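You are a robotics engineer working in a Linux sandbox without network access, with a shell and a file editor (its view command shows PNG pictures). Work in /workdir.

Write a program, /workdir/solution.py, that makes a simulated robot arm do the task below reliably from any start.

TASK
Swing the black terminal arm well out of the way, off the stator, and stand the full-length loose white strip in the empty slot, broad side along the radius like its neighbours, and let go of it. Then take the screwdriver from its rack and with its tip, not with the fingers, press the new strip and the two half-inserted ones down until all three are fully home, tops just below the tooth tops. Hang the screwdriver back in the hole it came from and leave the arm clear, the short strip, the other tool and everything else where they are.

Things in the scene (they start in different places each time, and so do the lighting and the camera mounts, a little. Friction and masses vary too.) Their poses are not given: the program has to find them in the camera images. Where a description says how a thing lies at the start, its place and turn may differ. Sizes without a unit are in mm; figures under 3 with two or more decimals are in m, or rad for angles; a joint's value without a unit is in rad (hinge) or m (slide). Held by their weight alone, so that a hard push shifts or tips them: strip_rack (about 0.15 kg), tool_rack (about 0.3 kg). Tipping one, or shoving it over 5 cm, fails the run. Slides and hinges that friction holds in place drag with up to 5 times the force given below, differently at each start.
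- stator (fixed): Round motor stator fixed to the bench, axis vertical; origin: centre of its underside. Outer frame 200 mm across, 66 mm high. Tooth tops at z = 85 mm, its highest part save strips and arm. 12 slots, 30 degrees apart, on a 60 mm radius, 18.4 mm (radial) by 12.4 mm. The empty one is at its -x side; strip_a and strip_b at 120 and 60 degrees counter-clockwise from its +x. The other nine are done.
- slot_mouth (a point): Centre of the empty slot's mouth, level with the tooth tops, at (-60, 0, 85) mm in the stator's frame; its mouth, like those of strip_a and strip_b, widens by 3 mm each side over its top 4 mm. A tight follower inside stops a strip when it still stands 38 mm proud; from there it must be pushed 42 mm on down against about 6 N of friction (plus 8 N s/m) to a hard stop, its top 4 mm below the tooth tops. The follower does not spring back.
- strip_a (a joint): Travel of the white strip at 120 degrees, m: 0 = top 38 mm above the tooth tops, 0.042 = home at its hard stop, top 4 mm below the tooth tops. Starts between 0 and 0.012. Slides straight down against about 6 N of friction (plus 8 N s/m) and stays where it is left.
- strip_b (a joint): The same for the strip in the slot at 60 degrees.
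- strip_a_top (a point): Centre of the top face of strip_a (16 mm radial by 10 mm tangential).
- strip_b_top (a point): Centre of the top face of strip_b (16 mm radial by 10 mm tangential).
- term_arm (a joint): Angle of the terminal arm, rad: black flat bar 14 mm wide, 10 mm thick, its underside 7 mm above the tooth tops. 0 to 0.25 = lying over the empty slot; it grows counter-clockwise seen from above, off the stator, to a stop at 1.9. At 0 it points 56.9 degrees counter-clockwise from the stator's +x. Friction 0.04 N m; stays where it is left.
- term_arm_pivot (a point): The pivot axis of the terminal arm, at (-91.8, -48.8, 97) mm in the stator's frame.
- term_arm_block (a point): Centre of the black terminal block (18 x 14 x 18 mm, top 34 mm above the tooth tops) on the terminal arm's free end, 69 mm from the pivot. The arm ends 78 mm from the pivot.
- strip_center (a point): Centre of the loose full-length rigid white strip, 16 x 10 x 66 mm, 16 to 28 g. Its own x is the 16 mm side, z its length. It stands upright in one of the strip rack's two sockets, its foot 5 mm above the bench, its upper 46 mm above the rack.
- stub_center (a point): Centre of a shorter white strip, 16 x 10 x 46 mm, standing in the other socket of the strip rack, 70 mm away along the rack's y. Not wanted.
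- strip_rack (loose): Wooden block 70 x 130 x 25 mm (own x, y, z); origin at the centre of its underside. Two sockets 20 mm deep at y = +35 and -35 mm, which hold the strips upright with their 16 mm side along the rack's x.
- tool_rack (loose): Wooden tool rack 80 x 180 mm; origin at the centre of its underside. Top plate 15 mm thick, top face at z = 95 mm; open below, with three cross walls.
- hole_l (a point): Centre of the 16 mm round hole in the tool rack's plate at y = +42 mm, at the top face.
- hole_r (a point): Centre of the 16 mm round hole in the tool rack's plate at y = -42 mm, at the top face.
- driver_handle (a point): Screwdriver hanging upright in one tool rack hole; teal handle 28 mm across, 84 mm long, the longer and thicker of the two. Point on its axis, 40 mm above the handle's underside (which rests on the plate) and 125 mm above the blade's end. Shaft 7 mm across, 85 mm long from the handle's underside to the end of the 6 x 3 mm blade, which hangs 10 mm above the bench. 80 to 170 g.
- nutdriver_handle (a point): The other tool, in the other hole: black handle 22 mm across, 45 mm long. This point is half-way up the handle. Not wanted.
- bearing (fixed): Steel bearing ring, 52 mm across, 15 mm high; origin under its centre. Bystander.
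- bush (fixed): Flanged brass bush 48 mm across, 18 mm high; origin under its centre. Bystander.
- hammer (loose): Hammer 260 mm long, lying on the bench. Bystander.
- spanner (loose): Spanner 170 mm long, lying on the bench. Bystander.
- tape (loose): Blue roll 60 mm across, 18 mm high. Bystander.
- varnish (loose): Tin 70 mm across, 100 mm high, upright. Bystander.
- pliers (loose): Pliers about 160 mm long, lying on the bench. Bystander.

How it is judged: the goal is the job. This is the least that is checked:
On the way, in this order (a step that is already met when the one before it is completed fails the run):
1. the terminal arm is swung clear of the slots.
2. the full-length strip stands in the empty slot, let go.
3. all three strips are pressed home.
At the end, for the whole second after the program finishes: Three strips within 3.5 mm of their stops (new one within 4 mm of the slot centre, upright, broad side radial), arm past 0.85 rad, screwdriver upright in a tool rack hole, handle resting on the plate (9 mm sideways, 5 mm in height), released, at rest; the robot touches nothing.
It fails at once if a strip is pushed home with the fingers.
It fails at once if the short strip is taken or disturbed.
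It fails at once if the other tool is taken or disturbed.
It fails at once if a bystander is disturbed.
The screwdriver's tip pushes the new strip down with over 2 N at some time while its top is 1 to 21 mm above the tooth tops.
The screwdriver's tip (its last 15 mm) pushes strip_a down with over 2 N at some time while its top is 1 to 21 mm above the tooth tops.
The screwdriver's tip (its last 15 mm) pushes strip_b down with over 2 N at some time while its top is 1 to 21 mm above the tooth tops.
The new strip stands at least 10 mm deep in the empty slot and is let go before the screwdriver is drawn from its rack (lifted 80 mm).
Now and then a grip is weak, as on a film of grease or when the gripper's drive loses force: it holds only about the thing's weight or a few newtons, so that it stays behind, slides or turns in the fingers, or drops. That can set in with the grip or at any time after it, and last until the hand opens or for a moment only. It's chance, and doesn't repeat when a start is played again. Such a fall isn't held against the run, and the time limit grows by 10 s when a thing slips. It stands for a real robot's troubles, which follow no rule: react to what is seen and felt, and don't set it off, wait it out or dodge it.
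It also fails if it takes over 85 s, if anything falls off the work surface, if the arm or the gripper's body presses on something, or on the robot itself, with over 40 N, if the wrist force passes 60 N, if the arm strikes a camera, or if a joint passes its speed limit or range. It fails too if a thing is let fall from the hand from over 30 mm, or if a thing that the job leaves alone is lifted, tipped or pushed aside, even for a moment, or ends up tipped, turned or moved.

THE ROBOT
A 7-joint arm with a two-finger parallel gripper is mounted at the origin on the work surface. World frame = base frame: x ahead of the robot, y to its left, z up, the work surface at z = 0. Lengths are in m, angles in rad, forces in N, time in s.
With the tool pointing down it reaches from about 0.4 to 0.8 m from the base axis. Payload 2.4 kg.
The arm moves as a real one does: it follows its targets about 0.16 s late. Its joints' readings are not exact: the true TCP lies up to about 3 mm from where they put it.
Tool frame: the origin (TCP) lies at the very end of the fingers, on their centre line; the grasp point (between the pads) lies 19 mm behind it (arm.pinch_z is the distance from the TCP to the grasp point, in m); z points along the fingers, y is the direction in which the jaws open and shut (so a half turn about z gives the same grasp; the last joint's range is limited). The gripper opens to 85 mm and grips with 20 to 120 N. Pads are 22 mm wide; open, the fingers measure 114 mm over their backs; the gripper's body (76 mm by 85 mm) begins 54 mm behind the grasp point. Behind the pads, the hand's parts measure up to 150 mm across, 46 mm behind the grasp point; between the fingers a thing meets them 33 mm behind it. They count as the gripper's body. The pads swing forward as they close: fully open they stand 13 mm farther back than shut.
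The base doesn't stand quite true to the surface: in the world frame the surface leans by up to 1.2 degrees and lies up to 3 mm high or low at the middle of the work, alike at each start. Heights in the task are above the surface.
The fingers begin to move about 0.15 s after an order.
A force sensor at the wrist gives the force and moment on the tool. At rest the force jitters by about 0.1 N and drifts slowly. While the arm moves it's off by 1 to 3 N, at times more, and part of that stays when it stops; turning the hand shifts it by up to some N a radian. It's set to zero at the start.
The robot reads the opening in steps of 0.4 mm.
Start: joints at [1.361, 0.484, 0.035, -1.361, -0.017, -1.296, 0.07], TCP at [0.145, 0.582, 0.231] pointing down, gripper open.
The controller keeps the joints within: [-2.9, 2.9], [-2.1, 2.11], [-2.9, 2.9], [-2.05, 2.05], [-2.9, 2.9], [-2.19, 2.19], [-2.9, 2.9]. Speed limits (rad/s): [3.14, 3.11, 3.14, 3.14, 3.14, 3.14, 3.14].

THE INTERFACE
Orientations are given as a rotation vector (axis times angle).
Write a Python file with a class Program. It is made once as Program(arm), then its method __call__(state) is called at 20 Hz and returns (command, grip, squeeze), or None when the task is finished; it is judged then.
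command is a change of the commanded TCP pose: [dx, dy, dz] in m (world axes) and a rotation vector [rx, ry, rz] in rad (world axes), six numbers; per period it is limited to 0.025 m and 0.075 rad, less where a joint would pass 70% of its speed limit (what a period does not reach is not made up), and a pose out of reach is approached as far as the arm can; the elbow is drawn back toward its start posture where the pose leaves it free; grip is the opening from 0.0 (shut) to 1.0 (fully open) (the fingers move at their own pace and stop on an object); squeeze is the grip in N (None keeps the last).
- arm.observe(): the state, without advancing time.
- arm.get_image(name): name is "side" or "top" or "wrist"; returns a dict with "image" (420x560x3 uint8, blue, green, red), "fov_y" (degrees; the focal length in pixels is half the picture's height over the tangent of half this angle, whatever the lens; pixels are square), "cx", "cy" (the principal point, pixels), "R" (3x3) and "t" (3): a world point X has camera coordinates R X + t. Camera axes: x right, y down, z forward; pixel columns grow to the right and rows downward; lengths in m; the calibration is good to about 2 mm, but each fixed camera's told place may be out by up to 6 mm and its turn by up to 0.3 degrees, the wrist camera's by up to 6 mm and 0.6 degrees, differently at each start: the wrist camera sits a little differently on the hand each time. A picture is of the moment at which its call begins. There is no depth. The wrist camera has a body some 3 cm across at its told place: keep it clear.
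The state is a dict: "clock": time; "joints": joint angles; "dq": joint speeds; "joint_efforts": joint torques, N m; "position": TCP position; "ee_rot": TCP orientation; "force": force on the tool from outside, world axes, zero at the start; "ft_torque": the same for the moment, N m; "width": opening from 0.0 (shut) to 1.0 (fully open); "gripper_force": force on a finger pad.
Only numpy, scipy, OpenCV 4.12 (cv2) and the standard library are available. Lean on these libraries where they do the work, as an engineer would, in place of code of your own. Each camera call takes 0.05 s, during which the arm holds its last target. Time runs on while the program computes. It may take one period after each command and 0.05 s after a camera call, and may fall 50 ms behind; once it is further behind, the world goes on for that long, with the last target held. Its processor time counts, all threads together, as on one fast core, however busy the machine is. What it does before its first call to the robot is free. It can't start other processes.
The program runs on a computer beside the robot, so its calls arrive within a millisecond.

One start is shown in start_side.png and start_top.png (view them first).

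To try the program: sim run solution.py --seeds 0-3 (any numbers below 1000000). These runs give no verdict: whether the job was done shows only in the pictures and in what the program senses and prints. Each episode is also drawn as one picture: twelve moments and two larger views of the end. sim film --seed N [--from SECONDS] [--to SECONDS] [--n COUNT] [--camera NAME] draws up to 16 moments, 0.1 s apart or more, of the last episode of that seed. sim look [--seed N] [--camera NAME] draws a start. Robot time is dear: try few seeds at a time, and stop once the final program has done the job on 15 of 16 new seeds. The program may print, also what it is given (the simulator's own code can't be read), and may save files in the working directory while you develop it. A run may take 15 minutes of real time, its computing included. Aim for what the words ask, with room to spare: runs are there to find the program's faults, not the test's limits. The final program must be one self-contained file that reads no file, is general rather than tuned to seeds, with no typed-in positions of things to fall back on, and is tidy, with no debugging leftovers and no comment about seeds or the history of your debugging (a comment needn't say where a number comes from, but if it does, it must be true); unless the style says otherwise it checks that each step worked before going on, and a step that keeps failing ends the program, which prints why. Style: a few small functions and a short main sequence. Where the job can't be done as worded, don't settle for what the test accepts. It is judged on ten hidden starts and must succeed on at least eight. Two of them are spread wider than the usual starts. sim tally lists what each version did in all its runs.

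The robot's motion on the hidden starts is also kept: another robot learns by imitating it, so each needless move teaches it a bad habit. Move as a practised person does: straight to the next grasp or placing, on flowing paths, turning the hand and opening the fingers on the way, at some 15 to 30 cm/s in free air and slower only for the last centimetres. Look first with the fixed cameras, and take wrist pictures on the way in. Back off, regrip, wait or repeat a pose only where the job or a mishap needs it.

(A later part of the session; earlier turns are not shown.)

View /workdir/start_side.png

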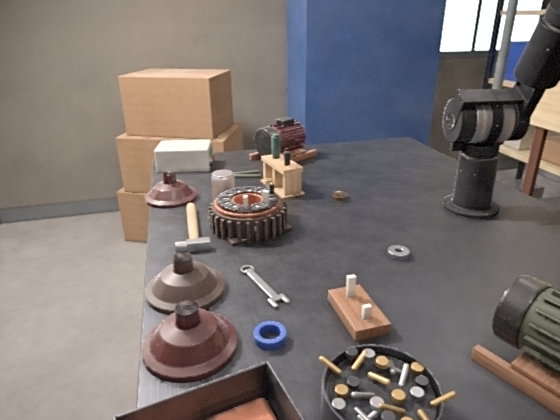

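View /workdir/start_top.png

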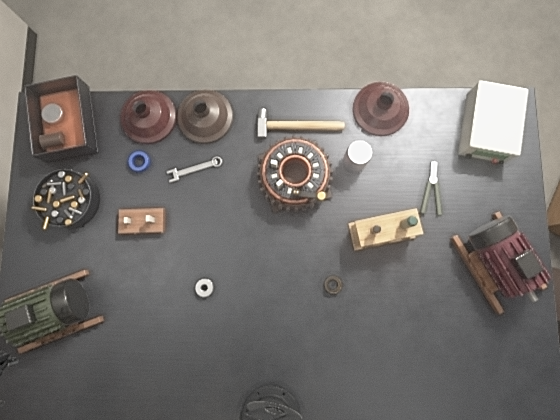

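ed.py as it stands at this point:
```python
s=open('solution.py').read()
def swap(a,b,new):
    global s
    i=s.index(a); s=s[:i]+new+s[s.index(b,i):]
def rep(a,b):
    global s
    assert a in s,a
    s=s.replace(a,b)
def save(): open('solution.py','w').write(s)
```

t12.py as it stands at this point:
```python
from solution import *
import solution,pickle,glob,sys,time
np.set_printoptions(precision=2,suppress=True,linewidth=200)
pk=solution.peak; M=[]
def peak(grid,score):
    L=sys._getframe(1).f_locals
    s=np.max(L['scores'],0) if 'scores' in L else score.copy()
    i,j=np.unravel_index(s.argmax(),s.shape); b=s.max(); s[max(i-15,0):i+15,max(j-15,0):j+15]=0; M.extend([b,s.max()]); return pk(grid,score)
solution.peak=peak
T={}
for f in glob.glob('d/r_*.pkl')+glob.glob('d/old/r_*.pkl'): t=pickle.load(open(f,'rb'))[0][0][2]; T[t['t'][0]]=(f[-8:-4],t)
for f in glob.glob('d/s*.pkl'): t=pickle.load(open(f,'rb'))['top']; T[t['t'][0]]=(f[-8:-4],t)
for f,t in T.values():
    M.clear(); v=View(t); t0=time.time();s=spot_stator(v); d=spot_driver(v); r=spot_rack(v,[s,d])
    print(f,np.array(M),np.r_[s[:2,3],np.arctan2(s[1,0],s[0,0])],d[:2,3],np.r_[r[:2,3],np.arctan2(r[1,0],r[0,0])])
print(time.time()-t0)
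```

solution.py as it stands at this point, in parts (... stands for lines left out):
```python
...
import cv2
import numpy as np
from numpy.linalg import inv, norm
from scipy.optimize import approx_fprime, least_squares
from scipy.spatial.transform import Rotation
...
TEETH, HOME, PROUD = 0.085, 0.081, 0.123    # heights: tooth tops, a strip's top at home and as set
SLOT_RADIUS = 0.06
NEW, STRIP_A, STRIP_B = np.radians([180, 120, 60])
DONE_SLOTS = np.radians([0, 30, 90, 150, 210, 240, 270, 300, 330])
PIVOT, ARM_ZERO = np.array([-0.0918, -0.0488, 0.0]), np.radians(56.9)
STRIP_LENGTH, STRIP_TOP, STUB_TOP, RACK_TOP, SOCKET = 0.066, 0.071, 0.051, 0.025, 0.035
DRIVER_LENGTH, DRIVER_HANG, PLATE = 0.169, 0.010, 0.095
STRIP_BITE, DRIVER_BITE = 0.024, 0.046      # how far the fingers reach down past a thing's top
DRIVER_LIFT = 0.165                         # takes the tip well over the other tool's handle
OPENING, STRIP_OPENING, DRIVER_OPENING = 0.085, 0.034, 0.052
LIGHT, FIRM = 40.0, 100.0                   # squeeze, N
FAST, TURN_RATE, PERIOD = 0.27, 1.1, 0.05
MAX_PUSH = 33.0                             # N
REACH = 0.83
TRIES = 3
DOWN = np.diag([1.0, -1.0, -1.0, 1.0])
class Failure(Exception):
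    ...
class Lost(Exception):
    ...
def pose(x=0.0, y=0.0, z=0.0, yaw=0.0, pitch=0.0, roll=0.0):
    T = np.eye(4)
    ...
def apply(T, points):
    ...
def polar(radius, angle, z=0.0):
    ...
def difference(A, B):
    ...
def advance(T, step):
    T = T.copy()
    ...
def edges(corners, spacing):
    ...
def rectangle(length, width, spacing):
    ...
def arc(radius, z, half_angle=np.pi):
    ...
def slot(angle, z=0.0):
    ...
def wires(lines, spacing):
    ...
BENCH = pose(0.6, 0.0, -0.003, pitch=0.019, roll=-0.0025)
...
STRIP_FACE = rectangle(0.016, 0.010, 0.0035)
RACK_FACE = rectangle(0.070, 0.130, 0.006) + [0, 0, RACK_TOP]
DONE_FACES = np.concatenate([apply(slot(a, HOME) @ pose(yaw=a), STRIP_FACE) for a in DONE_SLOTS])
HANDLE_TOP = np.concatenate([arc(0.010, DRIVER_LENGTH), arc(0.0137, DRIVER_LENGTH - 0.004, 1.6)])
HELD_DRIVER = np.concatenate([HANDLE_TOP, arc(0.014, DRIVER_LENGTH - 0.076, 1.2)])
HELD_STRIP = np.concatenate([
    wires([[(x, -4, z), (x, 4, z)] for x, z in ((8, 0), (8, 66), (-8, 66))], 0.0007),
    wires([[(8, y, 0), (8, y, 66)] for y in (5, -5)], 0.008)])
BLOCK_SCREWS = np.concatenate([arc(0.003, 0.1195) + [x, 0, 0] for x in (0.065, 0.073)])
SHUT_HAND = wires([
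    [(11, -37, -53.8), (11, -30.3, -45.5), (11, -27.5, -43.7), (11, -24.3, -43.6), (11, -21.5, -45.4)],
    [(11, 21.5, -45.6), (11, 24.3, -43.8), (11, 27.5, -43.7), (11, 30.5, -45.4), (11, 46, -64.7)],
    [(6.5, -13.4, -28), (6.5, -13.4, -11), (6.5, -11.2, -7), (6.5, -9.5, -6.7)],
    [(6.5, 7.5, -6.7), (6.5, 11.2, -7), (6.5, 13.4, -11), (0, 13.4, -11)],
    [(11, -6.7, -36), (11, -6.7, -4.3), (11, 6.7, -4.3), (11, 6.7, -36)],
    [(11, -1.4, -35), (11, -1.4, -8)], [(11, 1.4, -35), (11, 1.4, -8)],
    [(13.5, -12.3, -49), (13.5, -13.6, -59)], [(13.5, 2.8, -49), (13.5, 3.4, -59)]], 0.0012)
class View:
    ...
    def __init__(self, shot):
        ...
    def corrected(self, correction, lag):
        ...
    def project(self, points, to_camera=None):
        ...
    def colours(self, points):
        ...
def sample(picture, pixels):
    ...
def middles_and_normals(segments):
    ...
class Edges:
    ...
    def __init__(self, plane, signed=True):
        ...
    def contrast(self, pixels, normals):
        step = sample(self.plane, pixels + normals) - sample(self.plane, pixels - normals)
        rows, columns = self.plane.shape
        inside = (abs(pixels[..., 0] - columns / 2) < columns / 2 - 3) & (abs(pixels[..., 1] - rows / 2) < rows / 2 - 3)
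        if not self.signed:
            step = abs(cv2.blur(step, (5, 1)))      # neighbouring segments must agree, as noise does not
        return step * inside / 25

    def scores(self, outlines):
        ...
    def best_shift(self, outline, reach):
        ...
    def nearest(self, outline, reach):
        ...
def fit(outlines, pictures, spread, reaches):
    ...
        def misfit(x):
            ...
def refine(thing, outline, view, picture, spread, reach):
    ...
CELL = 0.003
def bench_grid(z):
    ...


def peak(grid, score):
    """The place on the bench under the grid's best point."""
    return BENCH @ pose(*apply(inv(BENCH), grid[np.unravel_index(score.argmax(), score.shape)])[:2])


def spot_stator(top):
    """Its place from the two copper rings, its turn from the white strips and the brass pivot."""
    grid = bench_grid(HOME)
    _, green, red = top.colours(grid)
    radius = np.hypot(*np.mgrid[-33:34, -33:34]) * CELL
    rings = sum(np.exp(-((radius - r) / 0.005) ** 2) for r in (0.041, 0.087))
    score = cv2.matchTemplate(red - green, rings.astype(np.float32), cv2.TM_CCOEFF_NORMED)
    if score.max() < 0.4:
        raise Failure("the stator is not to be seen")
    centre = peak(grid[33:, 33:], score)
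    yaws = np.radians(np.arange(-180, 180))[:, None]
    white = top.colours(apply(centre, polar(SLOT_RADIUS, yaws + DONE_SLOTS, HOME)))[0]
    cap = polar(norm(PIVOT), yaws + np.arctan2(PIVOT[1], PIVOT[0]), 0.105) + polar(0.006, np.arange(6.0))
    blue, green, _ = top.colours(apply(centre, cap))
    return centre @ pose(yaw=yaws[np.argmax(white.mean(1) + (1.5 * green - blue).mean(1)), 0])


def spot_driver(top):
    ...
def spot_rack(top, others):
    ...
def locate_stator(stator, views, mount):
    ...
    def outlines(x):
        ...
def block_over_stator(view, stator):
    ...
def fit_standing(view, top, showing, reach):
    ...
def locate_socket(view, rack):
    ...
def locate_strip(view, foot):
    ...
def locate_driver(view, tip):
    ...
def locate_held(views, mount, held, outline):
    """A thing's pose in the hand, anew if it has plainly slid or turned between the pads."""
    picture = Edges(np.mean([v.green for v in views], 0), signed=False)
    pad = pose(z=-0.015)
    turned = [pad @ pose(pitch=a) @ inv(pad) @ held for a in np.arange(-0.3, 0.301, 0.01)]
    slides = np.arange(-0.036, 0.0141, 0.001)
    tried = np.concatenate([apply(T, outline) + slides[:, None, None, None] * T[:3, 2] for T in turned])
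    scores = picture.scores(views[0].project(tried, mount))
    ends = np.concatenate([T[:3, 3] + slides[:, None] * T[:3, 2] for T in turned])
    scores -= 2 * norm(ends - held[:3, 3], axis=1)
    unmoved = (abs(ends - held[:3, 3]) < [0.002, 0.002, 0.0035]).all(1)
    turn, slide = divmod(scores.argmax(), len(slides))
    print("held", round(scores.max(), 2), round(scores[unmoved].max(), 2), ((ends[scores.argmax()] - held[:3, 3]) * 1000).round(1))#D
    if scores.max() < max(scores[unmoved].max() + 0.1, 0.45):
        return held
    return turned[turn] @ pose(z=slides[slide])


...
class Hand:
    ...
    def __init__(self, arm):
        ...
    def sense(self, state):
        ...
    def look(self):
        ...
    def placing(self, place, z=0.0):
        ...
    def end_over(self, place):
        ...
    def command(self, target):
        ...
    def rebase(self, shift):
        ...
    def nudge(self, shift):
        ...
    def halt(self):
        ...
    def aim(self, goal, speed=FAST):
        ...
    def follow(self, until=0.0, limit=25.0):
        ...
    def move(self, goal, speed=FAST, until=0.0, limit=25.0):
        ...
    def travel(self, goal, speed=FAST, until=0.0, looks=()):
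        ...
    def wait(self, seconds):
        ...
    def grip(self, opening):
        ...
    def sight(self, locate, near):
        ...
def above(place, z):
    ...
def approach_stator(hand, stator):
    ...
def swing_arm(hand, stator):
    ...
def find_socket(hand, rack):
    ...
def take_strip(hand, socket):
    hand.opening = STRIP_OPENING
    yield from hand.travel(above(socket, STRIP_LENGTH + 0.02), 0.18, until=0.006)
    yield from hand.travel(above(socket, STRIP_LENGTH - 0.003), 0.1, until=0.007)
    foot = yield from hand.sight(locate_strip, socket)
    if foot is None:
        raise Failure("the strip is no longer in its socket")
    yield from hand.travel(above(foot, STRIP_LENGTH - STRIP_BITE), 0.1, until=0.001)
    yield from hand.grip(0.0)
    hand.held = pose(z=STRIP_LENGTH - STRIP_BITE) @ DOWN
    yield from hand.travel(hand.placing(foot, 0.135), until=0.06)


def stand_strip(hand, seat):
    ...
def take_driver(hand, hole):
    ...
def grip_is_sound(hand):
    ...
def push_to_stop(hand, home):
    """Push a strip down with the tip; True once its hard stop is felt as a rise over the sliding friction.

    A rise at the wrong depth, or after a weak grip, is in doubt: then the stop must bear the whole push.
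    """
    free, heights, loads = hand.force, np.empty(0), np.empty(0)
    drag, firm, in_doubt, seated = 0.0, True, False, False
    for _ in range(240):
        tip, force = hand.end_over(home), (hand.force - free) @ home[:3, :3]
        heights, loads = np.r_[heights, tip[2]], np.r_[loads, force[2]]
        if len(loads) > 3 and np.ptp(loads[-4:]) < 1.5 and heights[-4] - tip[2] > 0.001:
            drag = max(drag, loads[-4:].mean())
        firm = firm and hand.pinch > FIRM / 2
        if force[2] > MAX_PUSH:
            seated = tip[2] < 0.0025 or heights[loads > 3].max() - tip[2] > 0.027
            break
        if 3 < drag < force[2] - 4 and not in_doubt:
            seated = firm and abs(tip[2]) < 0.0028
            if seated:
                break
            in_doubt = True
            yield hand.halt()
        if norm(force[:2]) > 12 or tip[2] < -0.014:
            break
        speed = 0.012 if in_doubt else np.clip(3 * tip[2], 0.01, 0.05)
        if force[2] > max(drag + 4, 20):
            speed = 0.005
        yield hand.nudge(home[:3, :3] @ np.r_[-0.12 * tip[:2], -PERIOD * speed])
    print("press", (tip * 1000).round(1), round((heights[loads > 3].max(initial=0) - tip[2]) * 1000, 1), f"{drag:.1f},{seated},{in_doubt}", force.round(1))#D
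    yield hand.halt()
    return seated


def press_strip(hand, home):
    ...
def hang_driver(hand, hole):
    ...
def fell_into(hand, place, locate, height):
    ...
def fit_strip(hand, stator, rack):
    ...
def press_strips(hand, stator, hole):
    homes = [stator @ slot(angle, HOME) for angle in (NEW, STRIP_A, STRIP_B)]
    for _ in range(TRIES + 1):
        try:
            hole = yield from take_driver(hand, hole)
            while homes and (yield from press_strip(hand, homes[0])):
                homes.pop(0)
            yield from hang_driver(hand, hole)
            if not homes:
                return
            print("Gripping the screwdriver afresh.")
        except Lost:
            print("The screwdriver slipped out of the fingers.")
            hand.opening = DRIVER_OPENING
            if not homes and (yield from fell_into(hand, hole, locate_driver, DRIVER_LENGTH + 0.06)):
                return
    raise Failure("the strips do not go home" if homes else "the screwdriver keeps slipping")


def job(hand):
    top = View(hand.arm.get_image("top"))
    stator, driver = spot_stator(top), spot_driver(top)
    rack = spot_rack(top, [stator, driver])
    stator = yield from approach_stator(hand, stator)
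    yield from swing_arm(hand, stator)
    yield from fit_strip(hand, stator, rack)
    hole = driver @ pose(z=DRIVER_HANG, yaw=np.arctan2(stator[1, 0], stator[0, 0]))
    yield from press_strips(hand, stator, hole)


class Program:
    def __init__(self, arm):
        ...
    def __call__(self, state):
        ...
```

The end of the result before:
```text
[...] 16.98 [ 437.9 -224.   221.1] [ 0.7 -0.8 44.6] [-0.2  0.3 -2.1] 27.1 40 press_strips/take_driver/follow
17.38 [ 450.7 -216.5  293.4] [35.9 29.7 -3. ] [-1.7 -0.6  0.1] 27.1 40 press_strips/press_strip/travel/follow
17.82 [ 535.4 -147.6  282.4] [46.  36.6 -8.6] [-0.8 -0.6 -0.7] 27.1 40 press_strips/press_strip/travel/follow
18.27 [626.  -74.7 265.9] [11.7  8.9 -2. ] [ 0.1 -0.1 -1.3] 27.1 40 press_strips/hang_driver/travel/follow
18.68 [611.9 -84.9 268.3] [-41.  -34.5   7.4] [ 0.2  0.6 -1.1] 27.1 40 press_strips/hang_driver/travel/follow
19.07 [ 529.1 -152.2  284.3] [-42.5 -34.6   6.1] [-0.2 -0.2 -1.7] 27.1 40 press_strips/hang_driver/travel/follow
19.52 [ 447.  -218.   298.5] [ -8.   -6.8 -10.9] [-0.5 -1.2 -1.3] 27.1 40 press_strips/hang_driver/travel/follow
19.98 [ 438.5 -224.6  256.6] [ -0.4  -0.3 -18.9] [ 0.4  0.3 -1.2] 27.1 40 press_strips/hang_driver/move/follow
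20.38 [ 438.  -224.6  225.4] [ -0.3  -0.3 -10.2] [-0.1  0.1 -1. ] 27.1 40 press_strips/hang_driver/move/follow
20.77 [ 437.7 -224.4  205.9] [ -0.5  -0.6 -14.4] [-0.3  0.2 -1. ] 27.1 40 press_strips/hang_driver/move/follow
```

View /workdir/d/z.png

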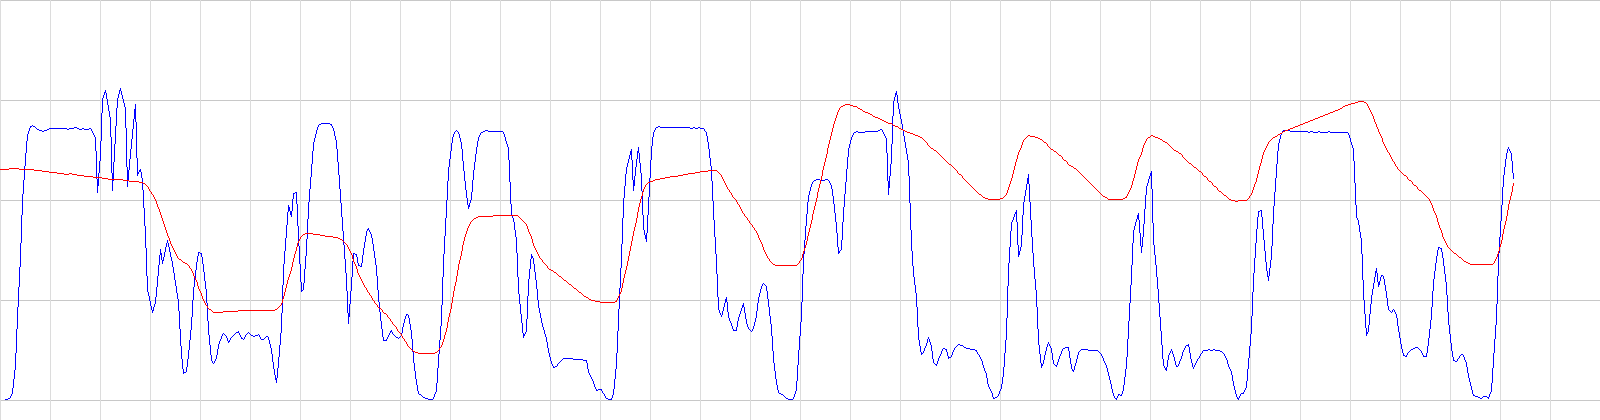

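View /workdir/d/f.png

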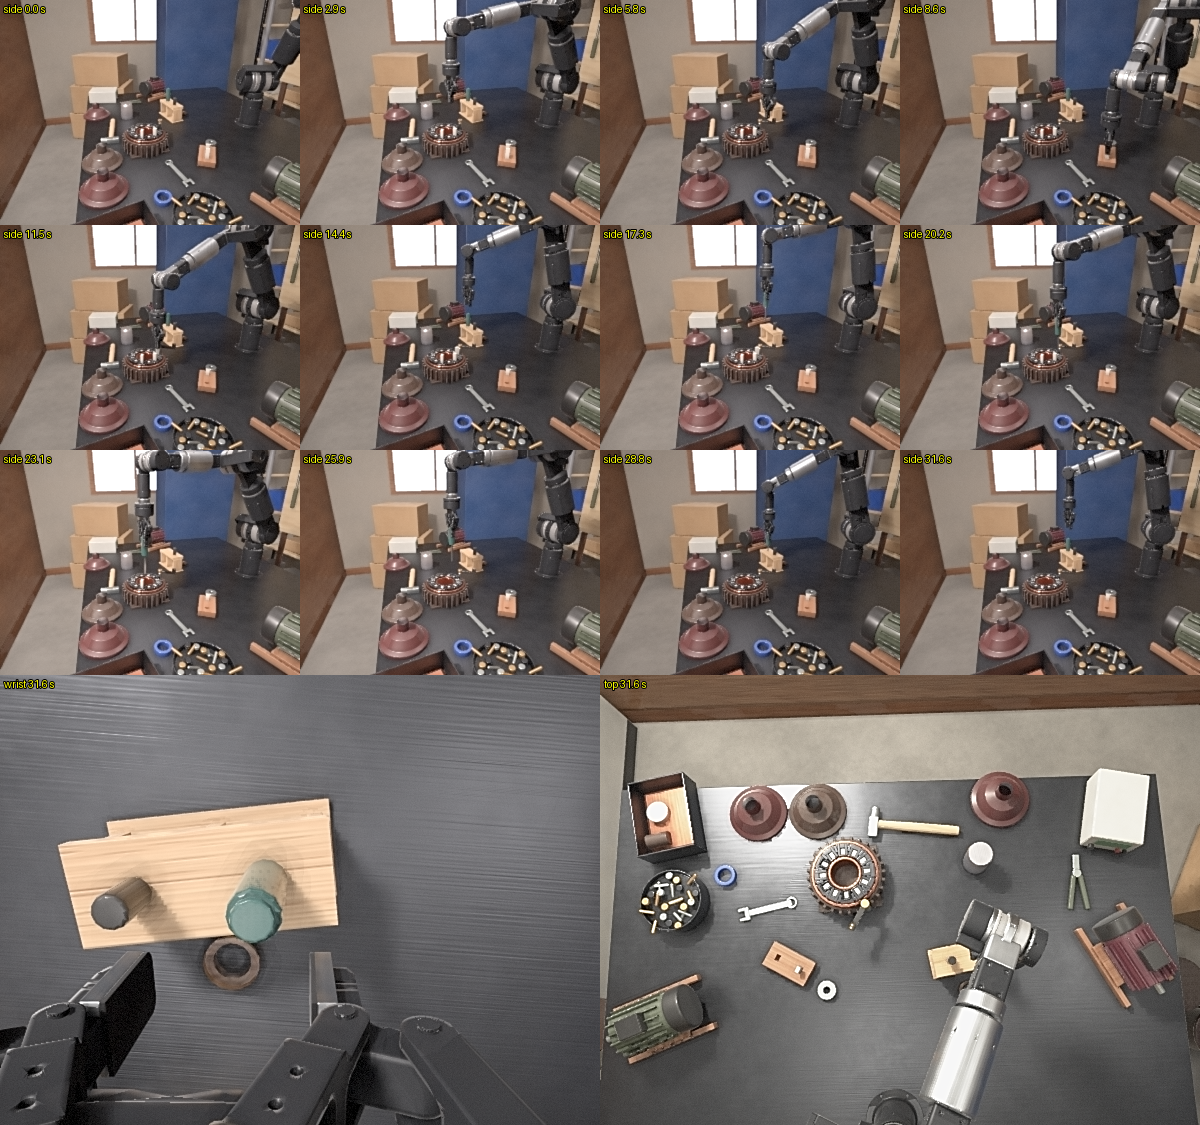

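```bash
cd /workdir; python3 - <<'E'
from ed import *
rep("while homes and (yield from","while homes and grip_is_sound(hand) and (yield from")
rep('''    scores -= 2 * norm(ends - held[:3, 3], axis=1)
    unmoved = (abs(ends - held[:3, 3]) < [0.002, 0.002, 0.0035]).all(1)
''','''    sideways, _, along = abs(ends - held[:3, 3]).T
    scores -= 2 * np.hypot(sideways, along) + np.minimum(10 * sideways, 0.04)   # a short slide is likeliest
    unmoved = (sideways < 0.002) & (along < 0.0035)
''')
rep("max(scores[unmoved].max() + 0.1, 0.45)","max(scores[unmoved].max() + 0.1, 0.4)")
rep('''        rows, columns = self.plane.shape
        inside = (abs(pixels[..., 0] - columns / 2) < columns / 2 - 3) & (abs(pixels[..., 1] - rows / 2) < rows / 2 - 3)
''','''        (rows, columns), u, v = self.plane.shape, pixels[..., 0], pixels[..., 1]
        inside = (3 < u) & (u < columns - 3) & (3 < v) & (v < rows - 3)
''')
rep('''    yield hand.halt()
    return seated''','''    print(f"Strip {'home' if seated else 'not home'}: the tip stopped {1000 * tip[2]:+.1f} mm from home.")
    yield hand.halt()
    return seated''')
rep('''    yield from press_strips(hand, stator, hole)
''','''    yield from press_strips(hand, stator, hole)
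    print("Done.")
''')
rep("the strip is no longer in its socket","the strip is not standing in its socket")
save()
E
cp solution.py dbg.py; grep -v '#D$' dbg.py > solution.py; awk 'length>120' solution.py; wc -l solution.py; cat solution.py
cat > t15.py <<'E'
from solution import *
import pickle,glob,sys
R=[]
def tr(f,e,a):
    if e=='return' and f.f_code.co_name=='spot_stator':
        L=f.f_locals; s=L['white'].mean(1)+(1.5*L['green']-L['blue']).mean(1); s=np.roll(s,-s.argmax()); R.append(round(s[0]-s[15:-15].max()))
for f in glob.glob('d/r_*.pkl')+glob.glob('d/old/r_*.pkl'):
    v=View(pickle.load(open(f,'rb'))[0][0][2]); sys.setprofile(tr); spot_stator(v); sys.setprofile(None)
print(sorted(R))
E
python3 t15.py
```

```text
733 solution.py
"""Fit a strip into a stator and press three strips home with a screwdriver.

Poses are 4x4 matrices, lengths in m. Steps that take time are generators of robot commands.
"""
import cv2
import numpy as np
from numpy.linalg import inv, norm
from scipy.optimize import approx_fprime, least_squares
from scipy.spatial.transform import Rotation

cv2.setNumThreads(1)

TEETH, HOME, PROUD = 0.085, 0.081, 0.123    # heights: tooth tops, a strip's top at home and as set
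SLOT_RADIUS = 0.06
NEW, STRIP_A, STRIP_B = np.radians([180, 120, 60])
DONE_SLOTS = np.radians([0, 30, 90, 150, 210, 240, 270, 300, 330])
PIVOT, ARM_ZERO = np.array([-0.0918, -0.0488, 0.0]), np.radians(56.9)
STRIP_LENGTH, STRIP_TOP, STUB_TOP, RACK_TOP, SOCKET = 0.066, 0.071, 0.051, 0.025, 0.035
DRIVER_LENGTH, DRIVER_HANG, PLATE = 0.169, 0.010, 0.095
STRIP_BITE, DRIVER_BITE = 0.024, 0.046      # how far the fingers reach down past a thing's top
DRIVER_LIFT = 0.165                         # takes the tip well over the other tool's handle
OPENING, STRIP_OPENING, DRIVER_OPENING = 0.085, 0.034, 0.052
LIGHT, FIRM = 40.0, 100.0                   # squeeze, N
FAST, TURN_RATE, PERIOD = 0.27, 1.1, 0.05
MAX_PUSH = 33.0                             # N
REACH = 0.83
TRIES = 3
DOWN = np.diag([1.0, -1.0, -1.0, 1.0])


class Failure(Exception):
    """A step cannot be completed."""


class Lost(Exception):
    """The thing in the hand has left the fingers."""


# ---------------------------------------------------------------- geometry

def pose(x=0.0, y=0.0, z=0.0, yaw=0.0, pitch=0.0, roll=0.0):
    T = np.eye(4)
    T[:3, :3] = cv2.Rodrigues(np.array([0.0, 0.0, yaw]))[0] @ cv2.Rodrigues(np.array([roll, pitch, 0.0]))[0]
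    T[:3, 3] = x, y, z
    return T


def apply(T, points):
    return np.asarray(points) @ T[:3, :3].T + T[:3, 3]


def polar(radius, angle, z=0.0):
    return np.stack(np.broadcast_arrays(radius * np.cos(angle), radius * np.sin(angle), z), -1)


def difference(A, B):
    """Shift and rotation vector, in world axes, that lead from pose A to pose B."""
    return np.r_[B[:3, 3] - A[:3, 3], Rotation.from_matrix(B[:3, :3] @ A[:3, :3].T).as_rotvec()]


def advance(T, step):
    T = T.copy()
    T[:3, 3] += step[:3]
    T[:3, :3] = Rotation.from_rotvec(step[3:]).as_matrix() @ T[:3, :3]
    return T


def edges(corners, spacing):
    """A polyline cut into short segments; in a picture the brighter side lies to their left."""
    corners, pieces = np.asarray(corners, float), []
    for a, b in zip(corners, corners[1:]):
        line = np.linspace(a, b, max(round(norm(b - a) / spacing), 1) + 1)
        pieces.append(np.stack([line[:-1], line[1:]], 1))
    return np.concatenate(pieces)


def rectangle(length, width, spacing):
    signs = np.array([[1, 1, 0], [-1, 1, 0], [-1, -1, 0], [1, -1, 0], [1, 1, 0]])
    return edges(signs * [length / 2, width / 2, 0], spacing)


def arc(radius, z, half_angle=np.pi):
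    return edges(polar(radius, np.linspace(-half_angle, half_angle, 25), z), 1)


def slot(angle, z=0.0):
    return pose(*polar(SLOT_RADIUS, angle, z))


def wires(lines, spacing):
    return np.concatenate([edges(np.array(line) / 1000, spacing) for line in lines])


# The work surface as the robot's base stands to it, which is alike at each start.
BENCH = pose(0.6, 0.0, -0.003, pitch=0.019, roll=-0.0025)

# Outlines to be laid on pictures. The strip's and the screwdriver's have their origin at the lower end.
STRIP_FACE = rectangle(0.016, 0.010, 0.0035)
RACK_FACE = rectangle(0.070, 0.130, 0.006) + [0, 0, RACK_TOP]
DONE_FACES = np.concatenate([apply(slot(a, HOME) @ pose(yaw=a), STRIP_FACE) for a in DONE_SLOTS])
HANDLE_TOP = np.concatenate([arc(0.010, DRIVER_LENGTH), arc(0.0137, DRIVER_LENGTH - 0.004, 1.6)])
HELD_DRIVER = np.concatenate([HANDLE_TOP, arc(0.014, DRIVER_LENGTH - 0.076, 1.2)])
HELD_STRIP = np.concatenate([
    wires([[(x, -4, z), (x, 4, z)] for x, z in ((8, 0), (8, 66), (-8, 66))], 0.0007),
    wires([[(8, y, 0), (8, y, 66)] for y in (5, -5)], 0.008)])
BLOCK_SCREWS = np.concatenate([arc(0.003, 0.1195) + [x, 0, 0] for x in (0.065, 0.073)])
SHUT_HAND = wires([
    [(11, -37, -53.8), (11, -30.3, -45.5), (11, -27.5, -43.7), (11, -24.3, -43.6), (11, -21.5, -45.4)],
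    [(11, 21.5, -45.6), (11, 24.3, -43.8), (11, 27.5, -43.7), (11, 30.5, -45.4), (11, 46, -64.7)],
    [(6.5, -13.4, -28), (6.5, -13.4, -11), (6.5, -11.2, -7), (6.5, -9.5, -6.7)],
    [(6.5, 7.5, -6.7), (6.5, 11.2, -7), (6.5, 13.4, -11), (0, 13.4, -11)],
    [(11, -6.7, -36), (11, -6.7, -4.3), (11, 6.7, -4.3), (11, 6.7, -36)],
    [(11, -1.4, -35), (11, -1.4, -8)], [(11, 1.4, -35), (11, 1.4, -8)],
    [(13.5, -12.3, -49), (13.5, -13.6, -59)], [(13.5, 2.8, -49), (13.5, 3.4, -59)]], 0.0012)


# ---------------------------------------------------------------- pictures

class View:
    """A picture, split into colours, with the pose of the camera that took it."""

    def __init__(self, shot):
        self.blue, self.green, self.red = cv2.split(shot["image"].astype(np.float32))
        self.focal = len(self.blue) / 2 / np.tan(np.radians(shot["fov_y"]) / 2)
        self.centre = np.array([shot["cx"], shot["cy"]])
        self.to_camera = np.vstack([np.column_stack([shot["R"], shot["t"]]), [0, 0, 0, 1]])
        self.drift = np.zeros((4, 4))       # change of to_camera per second

    def corrected(self, correction, lag):
        """to_camera, given the mount's error and the time by which a blurred picture lags."""
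        return correction @ (self.to_camera - lag * self.drift)

    def project(self, points, to_camera=None):
        local = apply(self.to_camera if to_camera is None else to_camera, points)
        return local[..., :2] / local[..., 2:] * self.focal + self.centre

    def colours(self, points):
        pixels = self.project(points)
        return [sample(plane, pixels) for plane in (self.blue, self.green, self.red)]


def sample(picture, pixels):
    return cv2.remap(picture, pixels.astype(np.float32), None, cv2.INTER_LINEAR,
                     borderMode=cv2.BORDER_REPLICATE)


def middles_and_normals(segments):
    start, end = segments[..., 0, :], segments[..., 1, :]
    across = (end - start)[..., ::-1] * [1, -1]
    return (start + end) / 2, across / np.hypot(across[..., :1], across[..., 1:])


class Edges:
    """The edges in one plane of a picture; if signed, only those with the brighter side to the left."""

    def __init__(self, plane, signed=True):
        self.plane, self.signed = plane, signed

    def contrast(self, pixels, normals):
        step = sample(self.plane, pixels + normals) - sample(self.plane, pixels - normals)
        (rows, columns), u, v = self.plane.shape, pixels[..., 0], pixels[..., 1]
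        inside = (3 < u) & (u < columns - 3) & (3 < v) & (v < rows - 3)
        if not self.signed:
            step = abs(cv2.blur(step, (5, 1)))      # neighbouring segments must agree, as noise does not
        return step * inside / 25

    def scores(self, outlines):
        """How well each of several outlines, given in pixels, lies on edges: 1 at best."""
        middles, normals = middles_and_normals(np.asarray(outlines))
        return np.tanh(self.contrast(middles, 1.4 * normals)).mean(1)

    def best_shift(self, outline, reach):
        """The shift within reach, in pixels, that suits an outline best, and its score."""
        middles, normals = middles_and_normals(outline)
        stride = 1 + reach // 20
        shifts = np.mgrid[-reach:reach + 1:stride, -reach:reach + 1:stride].reshape(2, -1).T
        scores = np.tanh(self.contrast(middles + shifts[:, None], 1.4 * normals)).mean(1)
        return shifts[scores.argmax()], scores.max()

    def nearest(self, outline, reach):
        """For each segment: the strongest edge point across it, its normal and a weight."""
        middles, normals = middles_and_normals(outline)
        offsets = np.arange(-reach, reach + 0.1, 0.2)
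        strength = self.contrast(middles + offsets[:, None, None] * normals, normals)
        return middles + offsets[strength.argmax(0), None] * normals, normals, np.clip(strength.max(0) - 0.2, 0, 1)


def fit(outlines, pictures, spread, reaches):
    """Parameters, 0 +- spread beforehand, that lay outlines(parameters) on the pictures, and their scores."""
    spread, x = np.array(spread), np.zeros(len(spread))
    shifts = [p.best_shift(o, reach)[0] for p, o, reach in zip(pictures, outlines(x), reaches)]
    for across, loss in ((3, "soft_l1"), (2, "cauchy"), (1.4, "cauchy")):
        found = [p.nearest(o + s, across) for p, o, s in zip(pictures, outlines(x * spread), shifts)]
        points, normals, weights = map(np.concatenate, zip(*found))

        def misfit(x):
            middles = np.concatenate(outlines(x * spread)).mean(1)
            return np.r_[((middles - points) * normals).sum(1) * weights, np.tile(x / 3, 18)]

        now, slope = misfit(x), approx_fprime(x, misfit, 1e-4)
        x = x + least_squares(lambda dx: now + slope @ dx, 0 * x, lambda dx: slope.copy(), loss=loss, max_nfev=12).x
        shifts = [0] * len(pictures)
    return x * spread, [p.scores([o])[0] for p, o in zip(pictures, outlines(x * spread))]


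def refine(thing, outline, view, picture, spread, reach):
    """A thing's pose, corrected by fitting its outline (spread: as the arguments of pose), and the score."""
    x, scores = fit(lambda x: [view.project(apply(thing @ pose(*x), outline))], [picture], spread, [reach])
    return thing @ pose(*x), scores[0]


# ---------------------------------------------------------------- first look, from above

CELL = 0.003


def bench_grid(z):
    x, y = np.mgrid[-0.4:0.33:CELL, -0.6:0.6:CELL]
    return apply(BENCH, np.dstack([x, y, np.full_like(x, z)]))


def peak(grid, score):
    """The place on the bench under the grid's best point."""
    return BENCH @ pose(*apply(inv(BENCH), grid[np.unravel_index(score.argmax(), score.shape)])[:2])


def spot_stator(top):
    """Its place from the two copper rings, its turn from the white strips and the brass pivot."""
    grid = bench_grid(HOME)
    _, green, red = top.colours(grid)
    radius = np.hypot(*np.mgrid[-33:34, -33:34]) * CELL
    rings = sum(np.exp(-((radius - r) / 0.005) ** 2) for r in (0.041, 0.087))
    score = cv2.matchTemplate(red - green, rings.astype(np.float32), cv2.TM_CCOEFF_NORMED)
    if score.max() < 0.4:
        raise Failure("the stator is not to be seen")
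    centre = peak(grid[33:, 33:], score)
    yaws = np.radians(np.arange(-180, 180))[:, None]
    white = top.colours(apply(centre, polar(SLOT_RADIUS, yaws + DONE_SLOTS, HOME)))[0]
    cap = polar(norm(PIVOT), yaws + np.arctan2(PIVOT[1], PIVOT[0]), 0.105) + polar(0.006, np.arange(6.0))
    blue, green, _ = top.colours(apply(centre, cap))
    return centre @ pose(yaw=yaws[np.argmax(white.mean(1) + (1.5 * green - blue).mean(1)), 0])


def spot_driver(top):
    """A teal spot with wood around it."""
    grid = bench_grid(DRIVER_LENGTH)
    blue, green, red = top.colours(grid)
    wood = cv2.blur(((red - blue > 15) & (red > 130)).astype(np.float32), (25, 25))
    teal = cv2.GaussianBlur(green - red - np.maximum(blue - green, 0), (0, 0), 1.7)
    score = (teal - np.median(teal)) * np.minimum(3 * wood, 1) * (norm(grid[..., :2], axis=2) < REACH)
    if score.max() < 3:
        raise Failure("the screwdriver is not to be seen")
    return peak(grid, score)


def spot_rack(top, others):
    """An orange rectangle of the strip rack's size with two white spots, in reach and apart from the others."""
    grid = bench_grid(RACK_TOP)
    blue, green, red = top.colours(grid)
    orange = np.maximum(np.minimum(red - green, 2 * (green - blue)), 0)
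    blue, _, red = top.colours(bench_grid((STRIP_TOP + STUB_TOP) / 2))
    white = cv2.morphologyEx(2 * blue - red, cv2.MORPH_TOPHAT, np.ones((11, 11)))
    white = cv2.dilate(np.minimum(cv2.blur(white, (3, 3)) / 50, 1), np.ones((5, 5)))
    free = np.all([norm(grid - T[:3, 3], axis=2) > 0.14 for T in others], 0) & (norm(grid, axis=2) < REACH)
    weight = free * np.minimum(cv2.blur(orange, (21, 21)) / 15, 1)
    patch = np.dstack([*np.mgrid[-27:28, -27:28] * CELL, np.zeros((55, 55))])
    yaws, scores = np.radians(np.arange(-90, 90, 6)), []
    for yaw in yaws:
        local = abs(apply(pose(yaw=-yaw), patch))
        face = (local <= [0.035, 0.065, 0]).all(2) - 0.6 * (norm(local - [0, SOCKET, 0], axis=2) < 0.012)
        shape = cv2.matchTemplate(orange, cv2.blur(face.astype(np.float32), (3, 3)), cv2.TM_CCOEFF_NORMED)
        socket = np.round(polar(SOCKET / CELL, yaw + np.pi / 2)[:2]).astype(int)
        spots = np.minimum(np.roll(white, socket, (0, 1)), np.roll(white, -socket, (0, 1)))
        scores.append(np.pad(shape, 27) * spots * weight)
    best = np.argmax([score.max() for score in scores])
    if scores[best].max() < 0.5:
        raise Failure("the strip rack is not to be seen")
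    return peak(grid, scores[best]) @ pose(yaw=yaws[best])


# ---------------------------------------------------------------- close looks, from the wrist

def locate_stator(stator, views, mount):
    """Fit the stator and the shut fingers together: the stator's pose, the mount's error and the lag."""
    fingers = Edges(np.mean([v.red for v in views], 0), signed=False)
    shifts = np.mgrid[-8:8.1:0.67, -8:8.1:0.67, -4:5:4].reshape(3, -1).T / 1000
    tried = views[0].project(apply(mount, SHUT_HAND) + shifts[:, None, None], np.eye(4))
    rough, views = pose(*shifts[fingers.scores(tried).argmax()]), views[-5:]

    def outlines(x):
        correction, faces = pose(*x[6:12]) @ rough, apply(stator @ pose(*x[:6]), DONE_FACES)
        return ([views[0].project(SHUT_HAND, correction @ mount)]
                + [v.project(faces, v.corrected(correction, x[12])) for v in views])

    spread = [0.01, 0.01, 0.001, 0.04, 0.002, 0.002] + [0.004] * 3 + [0.006] * 3 + [0.02]
    pictures = [fingers] + [Edges(cv2.GaussianBlur(v.blue, (0, 0), 2.2)) for v in views]
    x, scores = fit(outlines, pictures, spread, [0] + [36] * len(views))
    if scores[0] > 0.4 and np.median(scores[1:]) > 0.3:
        return stator @ pose(*x[:6]), (pose(*x[6:12]) @ rough, x[12])


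def block_over_stator(view, stator):
    """Whether the terminal block's two brass screws are still to be seen early in their swing."""
    screws = [apply(stator @ pose(*PIVOT, ARM_ZERO + angle), BLOCK_SCREWS) for angle in np.arange(0, 1.2, 0.01)]
    return Edges(view.red).scores(view.project(screws)).max() > 0.62


def fit_standing(view, top, showing, reach):
    """Refine a standing strip's top by its top face or, if its sides are as bright, by its silhouette."""
    box = np.array([[x, y, z] for x in (-0.008, 0.008) for y in (-0.005, 0.005) for z in (0, -showing)])
    hull = cv2.convexHull(view.project(apply(top, box)).astype(np.float32), clockwise=True, returnPoints=False)[:, 0]
    outlines = STRIP_FACE, edges(box[np.r_[hull, hull[0]]], 0.004)
    white = Edges(2 * view.blue - view.red)
    return max((refine(top, o, view, white, [0.0003 * reach] * 2, reach) for o in outlines), key=lambda found: found[1])
< truncated lines 316-396 >
...place @ pose(z=z) @ inv(self.held)

    def end_over(self, place):
        """Where the held thing's end is, seen from a place."""
        return (inv(place) @ self.pose @ self.held)[:3, 3]

    def command(self, target):
        if self.held is not None and self.width < 0.004:
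            self.held = None
            self.rebase(np.zeros(3))
            raise Lost
        step = difference(self.sent, target)
        step /= max(1, norm(step[:3]) / 0.024, norm(step[3:]) / 0.072)
        self.sent = advance(self.sent, step)
        return step, self.opening / OPENING, self.squeeze

    def rebase(self, shift):
        """Drop all strokes and aim this far from the last target."""
        self.base = self.goal = advance(self.sent, np.r_[shift, 0, 0, 0])
        self.strokes = []

    def nudge(self, shift):
        self.rebase(shift)
        return self.command(self.goal)

    def halt(self):
        """Take back the lead that the target has over the arm."""
        return self.nudge((self.pose - self.sent)[:3, 3])

    def aim(self, goal, speed=FAST):
        """Add a stroke: steady speed between two smooth ramps, as the shares done period by period."""
        step = difference(self.goal, goal)
        span = max(norm(step[:3]) / speed, norm(step[3:]) / TURN_RATE, 0.1)
        ramp = np.hanning(round(min(0.15 + speed, span + 0.1) / PERIOD) + 2)[1:-1]
        shares = np.cumsum(np.convolve(np.ones(round(span / PERIOD)), ramp))
        self.strokes.append((step, list(shares / shares[-1])))
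        self.goal = goal

    def follow(self, until=0.0, limit=25.0):
        """Go on until the last stroke has this far left to go; False if stopped by a force over the limit."""
        free = self.force
        while self.strokes:
            if norm(self.force - free) > limit:
                yield self.halt()
                return False
            target = self.base
            for step, shares in self.strokes:
                share = shares.pop(0) if shares else 1.0
                target = advance(target, share * step)
            while self.strokes and not self.strokes[0][1]:
                self.base = advance(self.base, self.strokes.pop(0)[0])
            yield self.command(target)
            if (1 - share) * max(norm(step[:3]), 0.15 * norm(step[3:])) < until:
                break
        return True

    def move(self, goal, speed=FAST, until=0.0, limit=25.0):
        self.aim(goal, speed)
        return (yield from self.follow(until, limit))

    def travel(self, goal, speed=FAST, until=0.0, looks=()):
        """Move through free air, taking wrist pictures when the given distances are left."""
        self.aim(goal, speed)
        views = []
        for left in (*looks, until):
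            if not (yield from self.follow(left)):
                raise Failure("the hand ran into something")
            if len(views) < len(looks):
                views.append(self.look())
        return views

    def wait(self, seconds):
        yield from self.follow()
        for _ in range(round(seconds / PERIOD)):
            yield self.command(self.goal)

    def grip(self, opening):
        self.opening, self.squeeze, self.held = opening, LIGHT, None
        yield from self.wait(0.25)
        for _ in range(20):
            before = self.width
            yield from self.wait(PERIOD)
            if abs(self.width - before) < 0.0003 or abs(self.width - opening) < 0.001:
                break

    def sight(self, locate, near):
        """Locate a thing in passing; only if that fails, look again from rest."""
        for _ in range(TRIES):
            found = locate(self.look(), near)
            if found is not None:
                return found
            yield from self.wait(0.2)


# ---------------------------------------------------------------- the steps

def above(place, z):
    """The hand pointing down, with its TCP this high over a place."""
    return place @ pose(z=z) @ DOWN


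def approach_stator(hand, stator):
    """Come in over the stator with the fingers shut, calibrating the wrist camera on the way."""
    hand.opening = 0.0
    views = yield from hand.travel(above(stator @ pose(-0.025, -0.005), 0.22), until=0.02,
                                   looks=(0.26, 0.18, 0.1, 0.035))
    for attempt in range(TRIES):
        views += yield from hand.travel(above(stator @ pose(-0.045 + 0.04 * attempt, -0.028), 0.14), 0.15,
                                        until=0.004, looks=(0.07, 0.045, 0.02, 0.008))
        found = locate_stator(stator, views, hand.mount)
        if found:
            stator, hand.calibration = found
            return stator
    raise Failure("the wrist camera cannot make out the stator and the fingers")


def swing_arm(hand, stator):
    """Push the terminal arm round with the shut fingers, between its pivot and its block."""
    path = [stator @ pose(*PIVOT + polar(0.044, ARM_ZERO + a)) for a in np.linspace(-0.65, 1.1, 7)]
    for _ in range(TRIES):
        yield from hand.travel(above(path[0], TEETH + 0.007), 0.15, 0.004)
        for point in path[1:]:
            if not (yield from hand.move(above(point, TEETH + 0.007), 0.09, 0.006, limit=15)):
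                break
        yield from hand.follow(0.001)
        view, = yield from hand.travel(above(path[-1] @ pose(0.008, 0.012), 0.17), until=0.03, looks=[0.035])
        if not block_over_stator(view, stator):
            return
        yield from hand.travel(above(path[0], 0.14), until=0.004)
    raise Failure("the terminal arm does not swing clear")


def find_socket(hand, rack):
    """Come in over the nearer socket and see which one holds the long strip."""
    near = min((rack @ pose(0, y) for y in (SOCKET, -SOCKET)), key=lambda T: norm((T - hand.pose)[:3, 3]))
    hand.opening = STRIP_OPENING
    yield from hand.travel(above(near, 0.16), until=0.025)
    yield from hand.travel(above(near, 0.125), 0.15, until=0.025)
    socket = yield from hand.sight(locate_socket, rack)
    if socket is None:
        raise Failure("the wrist camera cannot tell the long strip from the short one")
    return socket


def take_strip(hand, socket):
    hand.opening = STRIP_OPENING
    yield from hand.travel(above(socket, STRIP_LENGTH + 0.02), 0.18, until=0.006)
    yield from hand.travel(above(socket, STRIP_LENGTH - 0.003), 0.1, until=0.007)
    foot = yield from hand.sight(locate_strip, socket)
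    if foot is None:
        raise Failure("the strip is not standing in its socket")
    yield from hand.travel(above(foot, STRIP_LENGTH - STRIP_BITE), 0.1, until=0.001)
    yield from hand.grip(0.0)
    hand.held = pose(z=STRIP_LENGTH - STRIP_BITE) @ DOWN
    yield from hand.travel(hand.placing(foot, 0.135), until=0.06)


def stand_strip(hand, seat):
    """Stand the held strip on the follower in the empty slot and let go."""
    mouth = TEETH + STRIP_LENGTH - PROUD
    views = yield from hand.travel(hand.placing(seat, mouth + 0.06), until=0.02, looks=[0.03])
    for offset in (0.0, 0.003, -0.003):
        place = seat @ pose(offset)
        views += yield from hand.travel(hand.placing(place, mouth + 0.025), 0.15, 0.012, looks=[0.025])
        hand.held = locate_held(views[-2:], hand.mount, hand.held, HELD_STRIP)
        if (yield from hand.move(hand.placing(place, mouth + 0.006), 0.08, 0.002, limit=5)):
            yield from hand.move(hand.placing(place, 0.002), 0.04, limit=5)
        if hand.end_over(seat)[2] < mouth - 0.01:
            break
    else:
        raise Failure("the strip does not go into the slot")
    yield from hand.grip(0.028)
    yield from hand.travel(above(seat, 0.165), until=0.06)
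    if (yield from hand.sight(locate_strip, seat)) is None:
        raise Lost


def take_driver(hand, hole):
    """Draw the screwdriver from the rack; returns where its tip hung."""
    hand.opening = DRIVER_OPENING
    yield from hand.travel(above(hole, DRIVER_LENGTH + 0.05), until=0.015)
    for height in (0.022, -0.005):
        yield from hand.travel(above(hole, DRIVER_LENGTH + height), 0.11, until=0.01)
        hole = yield from hand.sight(locate_driver, hole)
        if hole is None:
            raise Failure("the screwdriver is not in its rack")
    yield from hand.travel(above(hole, DRIVER_LENGTH - DRIVER_BITE), 0.12, until=0.001)
    yield from hand.grip(0.0)
    hand.held = pose(z=DRIVER_LENGTH - DRIVER_BITE) @ DOWN
    yield from hand.travel(hand.placing(hole, DRIVER_LIFT), 0.22, until=DRIVER_LIFT - 0.01)
    hand.squeeze = FIRM
    yield from hand.follow(0.04)
    return hole


def grip_is_sound(hand):
    """Whether the screwdriver is held firmly, deep enough and straight enough to press with."""
    return (hand.pinch > FIRM / 2 and abs(hand.held[0, 3]) < 0.015
            and hand.held[2, 3] < DRIVER_LENGTH - DRIVER_BITE + 0.016)


def push_to_stop(hand, home):
    """Push a strip down with the tip; True once its hard stop is felt as a rise over the sliding friction.

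    A rise at the wrong depth, or after a weak grip, is in doubt: then the stop must bear the whole push.
    """
    free, heights, loads = hand.force, np.empty(0), np.empty(0)
    drag, firm, in_doubt, seated = 0.0, True, False, False
    for _ in range(240):
        tip, force = hand.end_over(home), (hand.force - free) @ home[:3, :3]
        heights, loads = np.r_[heights, tip[2]], np.r_[loads, force[2]]
        if len(loads) > 3 and np.ptp(loads[-4:]) < 1.5 and heights[-4] - tip[2] > 0.001:
            drag = max(drag, loads[-4:].mean())
        firm = firm and hand.pinch > FIRM / 2
        if force[2] > MAX_PUSH:
            seated = tip[2] < 0.0025 or heights[loads > 3].max() - tip[2] > 0.027
            break
        if 3 < drag < force[2] - 4 and not in_doubt:
            seated = firm and abs(tip[2]) < 0.0028
            if seated:
                break
            in_doubt = True
            yield hand.halt()
        if norm(force[:2]) > 12 or tip[2] < -0.014:
            break
        speed = 0.012 if in_doubt else np.clip(3 * tip[2], 0.01, 0.05)
        if force[2] > max(drag + 4, 20):
            speed = 0.005
        yield hand.nudge(home[:3, :3] @ np.r_[-0.12 * tip[:2], -PERIOD * speed])
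    print(f"Strip {'home' if seated else 'not home'}: the tip stopped {1000 * tip[2]:+.1f} mm from home.")
    yield hand.halt()
    return seated


def press_strip(hand, home):
    """Press one strip home; False if the screwdriver has to be gripped afresh."""
    clear = PROUD - HOME + 0.022
    for _ in range(2):
        views = yield from hand.travel(hand.placing(home, clear), until=0.008, looks=(0.14, 0.02))
        hand.held = locate_held(views, hand.mount, hand.held, HELD_DRIVER)
        if not grip_is_sound(hand):
            return False
        yield from hand.move(hand.placing(home, PROUD - HOME + 0.006), 0.08, limit=5)
        done = yield from push_to_stop(hand, home)
        yield from hand.move(hand.placing(home, clear), 0.2, until=0.025, limit=50)
        if done:
            return True
    return False


def hang_driver(hand, hole):
    """Thread the blade into its hole, set the handle on the plate and let go."""
    plate = PLATE - DRIVER_HANG
    views = yield from hand.travel(hand.placing(hole, DRIVER_LIFT), until=0.015, looks=[0.03])
    for offset in (0.0, 0.005, -0.005):
        place = hole @ pose(offset)
        views += yield from hand.travel(hand.placing(place, plate + 0.03), 0.15, 0.012, looks=[0.025])
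        hand.held = locate_held(views[-2:], hand.mount, hand.held, HELD_DRIVER)
        for target, z, speed in ((place, plate + 0.008, 0.1), (place, plate - 0.015, 0.05), (hole, 0.015, 0.15)):
            if not (yield from hand.move(hand.placing(target, z), speed, 0.003, limit=5)):
                break
        else:
            yield from hand.move(hand.placing(hole, 0.001), 0.05, limit=4)
        if hand.end_over(hole)[2] < 0.04:
            break
    else:
        raise Failure("the screwdriver does not go into its hole")
    yield from hand.grip(DRIVER_OPENING)
    yield from hand.travel(above(hole, DRIVER_LENGTH + 0.06), until=0.002)
    if (yield from hand.sight(locate_driver, hole)) is None:
        raise Lost


def fell_into(hand, place, locate, height):
    """After a loss: rise clear, and if the hand is over this place, see whether the thing stands in it."""
    x, y, z = (inv(place) @ hand.sent)[:3, 3]
    yield from hand.travel(advance(hand.sent, [0, 0, max(height - z, 0), 0, 0, 0]), until=0.01)
    return np.hypot(x, y) < 0.02 and (yield from hand.sight(locate, place)) is not None


def fit_strip(hand, stator, rack):
    seat = stator @ slot(NEW, PROUD - STRIP_LENGTH)
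    socket = yield from find_socket(hand, rack)
    for _ in range(TRIES):
        try:
            yield from take_strip(hand, socket)
            yield from stand_strip(hand, seat)
            return
        except Lost:
            print("The strip slipped out of the fingers.")
            hand.opening = STRIP_OPENING
            if norm((hand.sent - socket)[:2, 3]) > 0.03 and (yield from fell_into(hand, seat, locate_strip, 0.12)):
                return
    raise Failure("the strip keeps slipping out of the fingers")


def press_strips(hand, stator, hole):
    homes = [stator @ slot(angle, HOME) for angle in (NEW, STRIP_A, STRIP_B)]
    for _ in range(TRIES + 1):
        try:
            hole = yield from take_driver(hand, hole)
            while homes and grip_is_sound(hand) and (yield from press_strip(hand, homes[0])):
                homes.pop(0)
            yield from hang_driver(hand, hole)
            if not homes:
                return
            print("Gripping the screwdriver afresh.")
        except Lost:
            print("The screwdriver slipped out of the fingers.")
            hand.opening = DRIVER_OPENING
            if not homes and (yield from fell_into(hand, hole, locate_driver, DRIVER_LENGTH + 0.06)):
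                return
    raise Failure("the strips do not go home" if homes else "the screwdriver keeps slipping")


def job(hand):
    top = View(hand.arm.get_image("top"))
    stator, driver = spot_stator(top), spot_driver(top)
    rack = spot_rack(top, [stator, driver])
    stator = yield from approach_stator(hand, stator)
    yield from swing_arm(hand, stator)
    yield from fit_strip(hand, stator, rack)
    hole = driver @ pose(z=DRIVER_HANG, yaw=np.arctan2(stator[1, 0], stator[0, 0]))
    yield from press_strips(hand, stator, hole)
    print("Done.")


class Program:
    def __init__(self, arm):
        self.hand = Hand(arm)
        self.steps = job(self.hand)

    def __call__(self, state):
        self.hand.sense(state)
        try:
            return next(self.steps, None)
        except Failure as failure:
            print("Stopped:", failure)
            return None
[85, 85, 88, 92, 94, 95, 97, 97, 98, 99, 100, 102, 103, 103, 104, 106, 106, 108, 108, 108, 108, 108, 109, 109, 110, 110, 113, 113, 114, 114, 114, 115, 115, 116, 117, 117, 118, 118, 118, 119, 121, 123, 125, 125, 126, 126, 126, 127, 131, 141]
```

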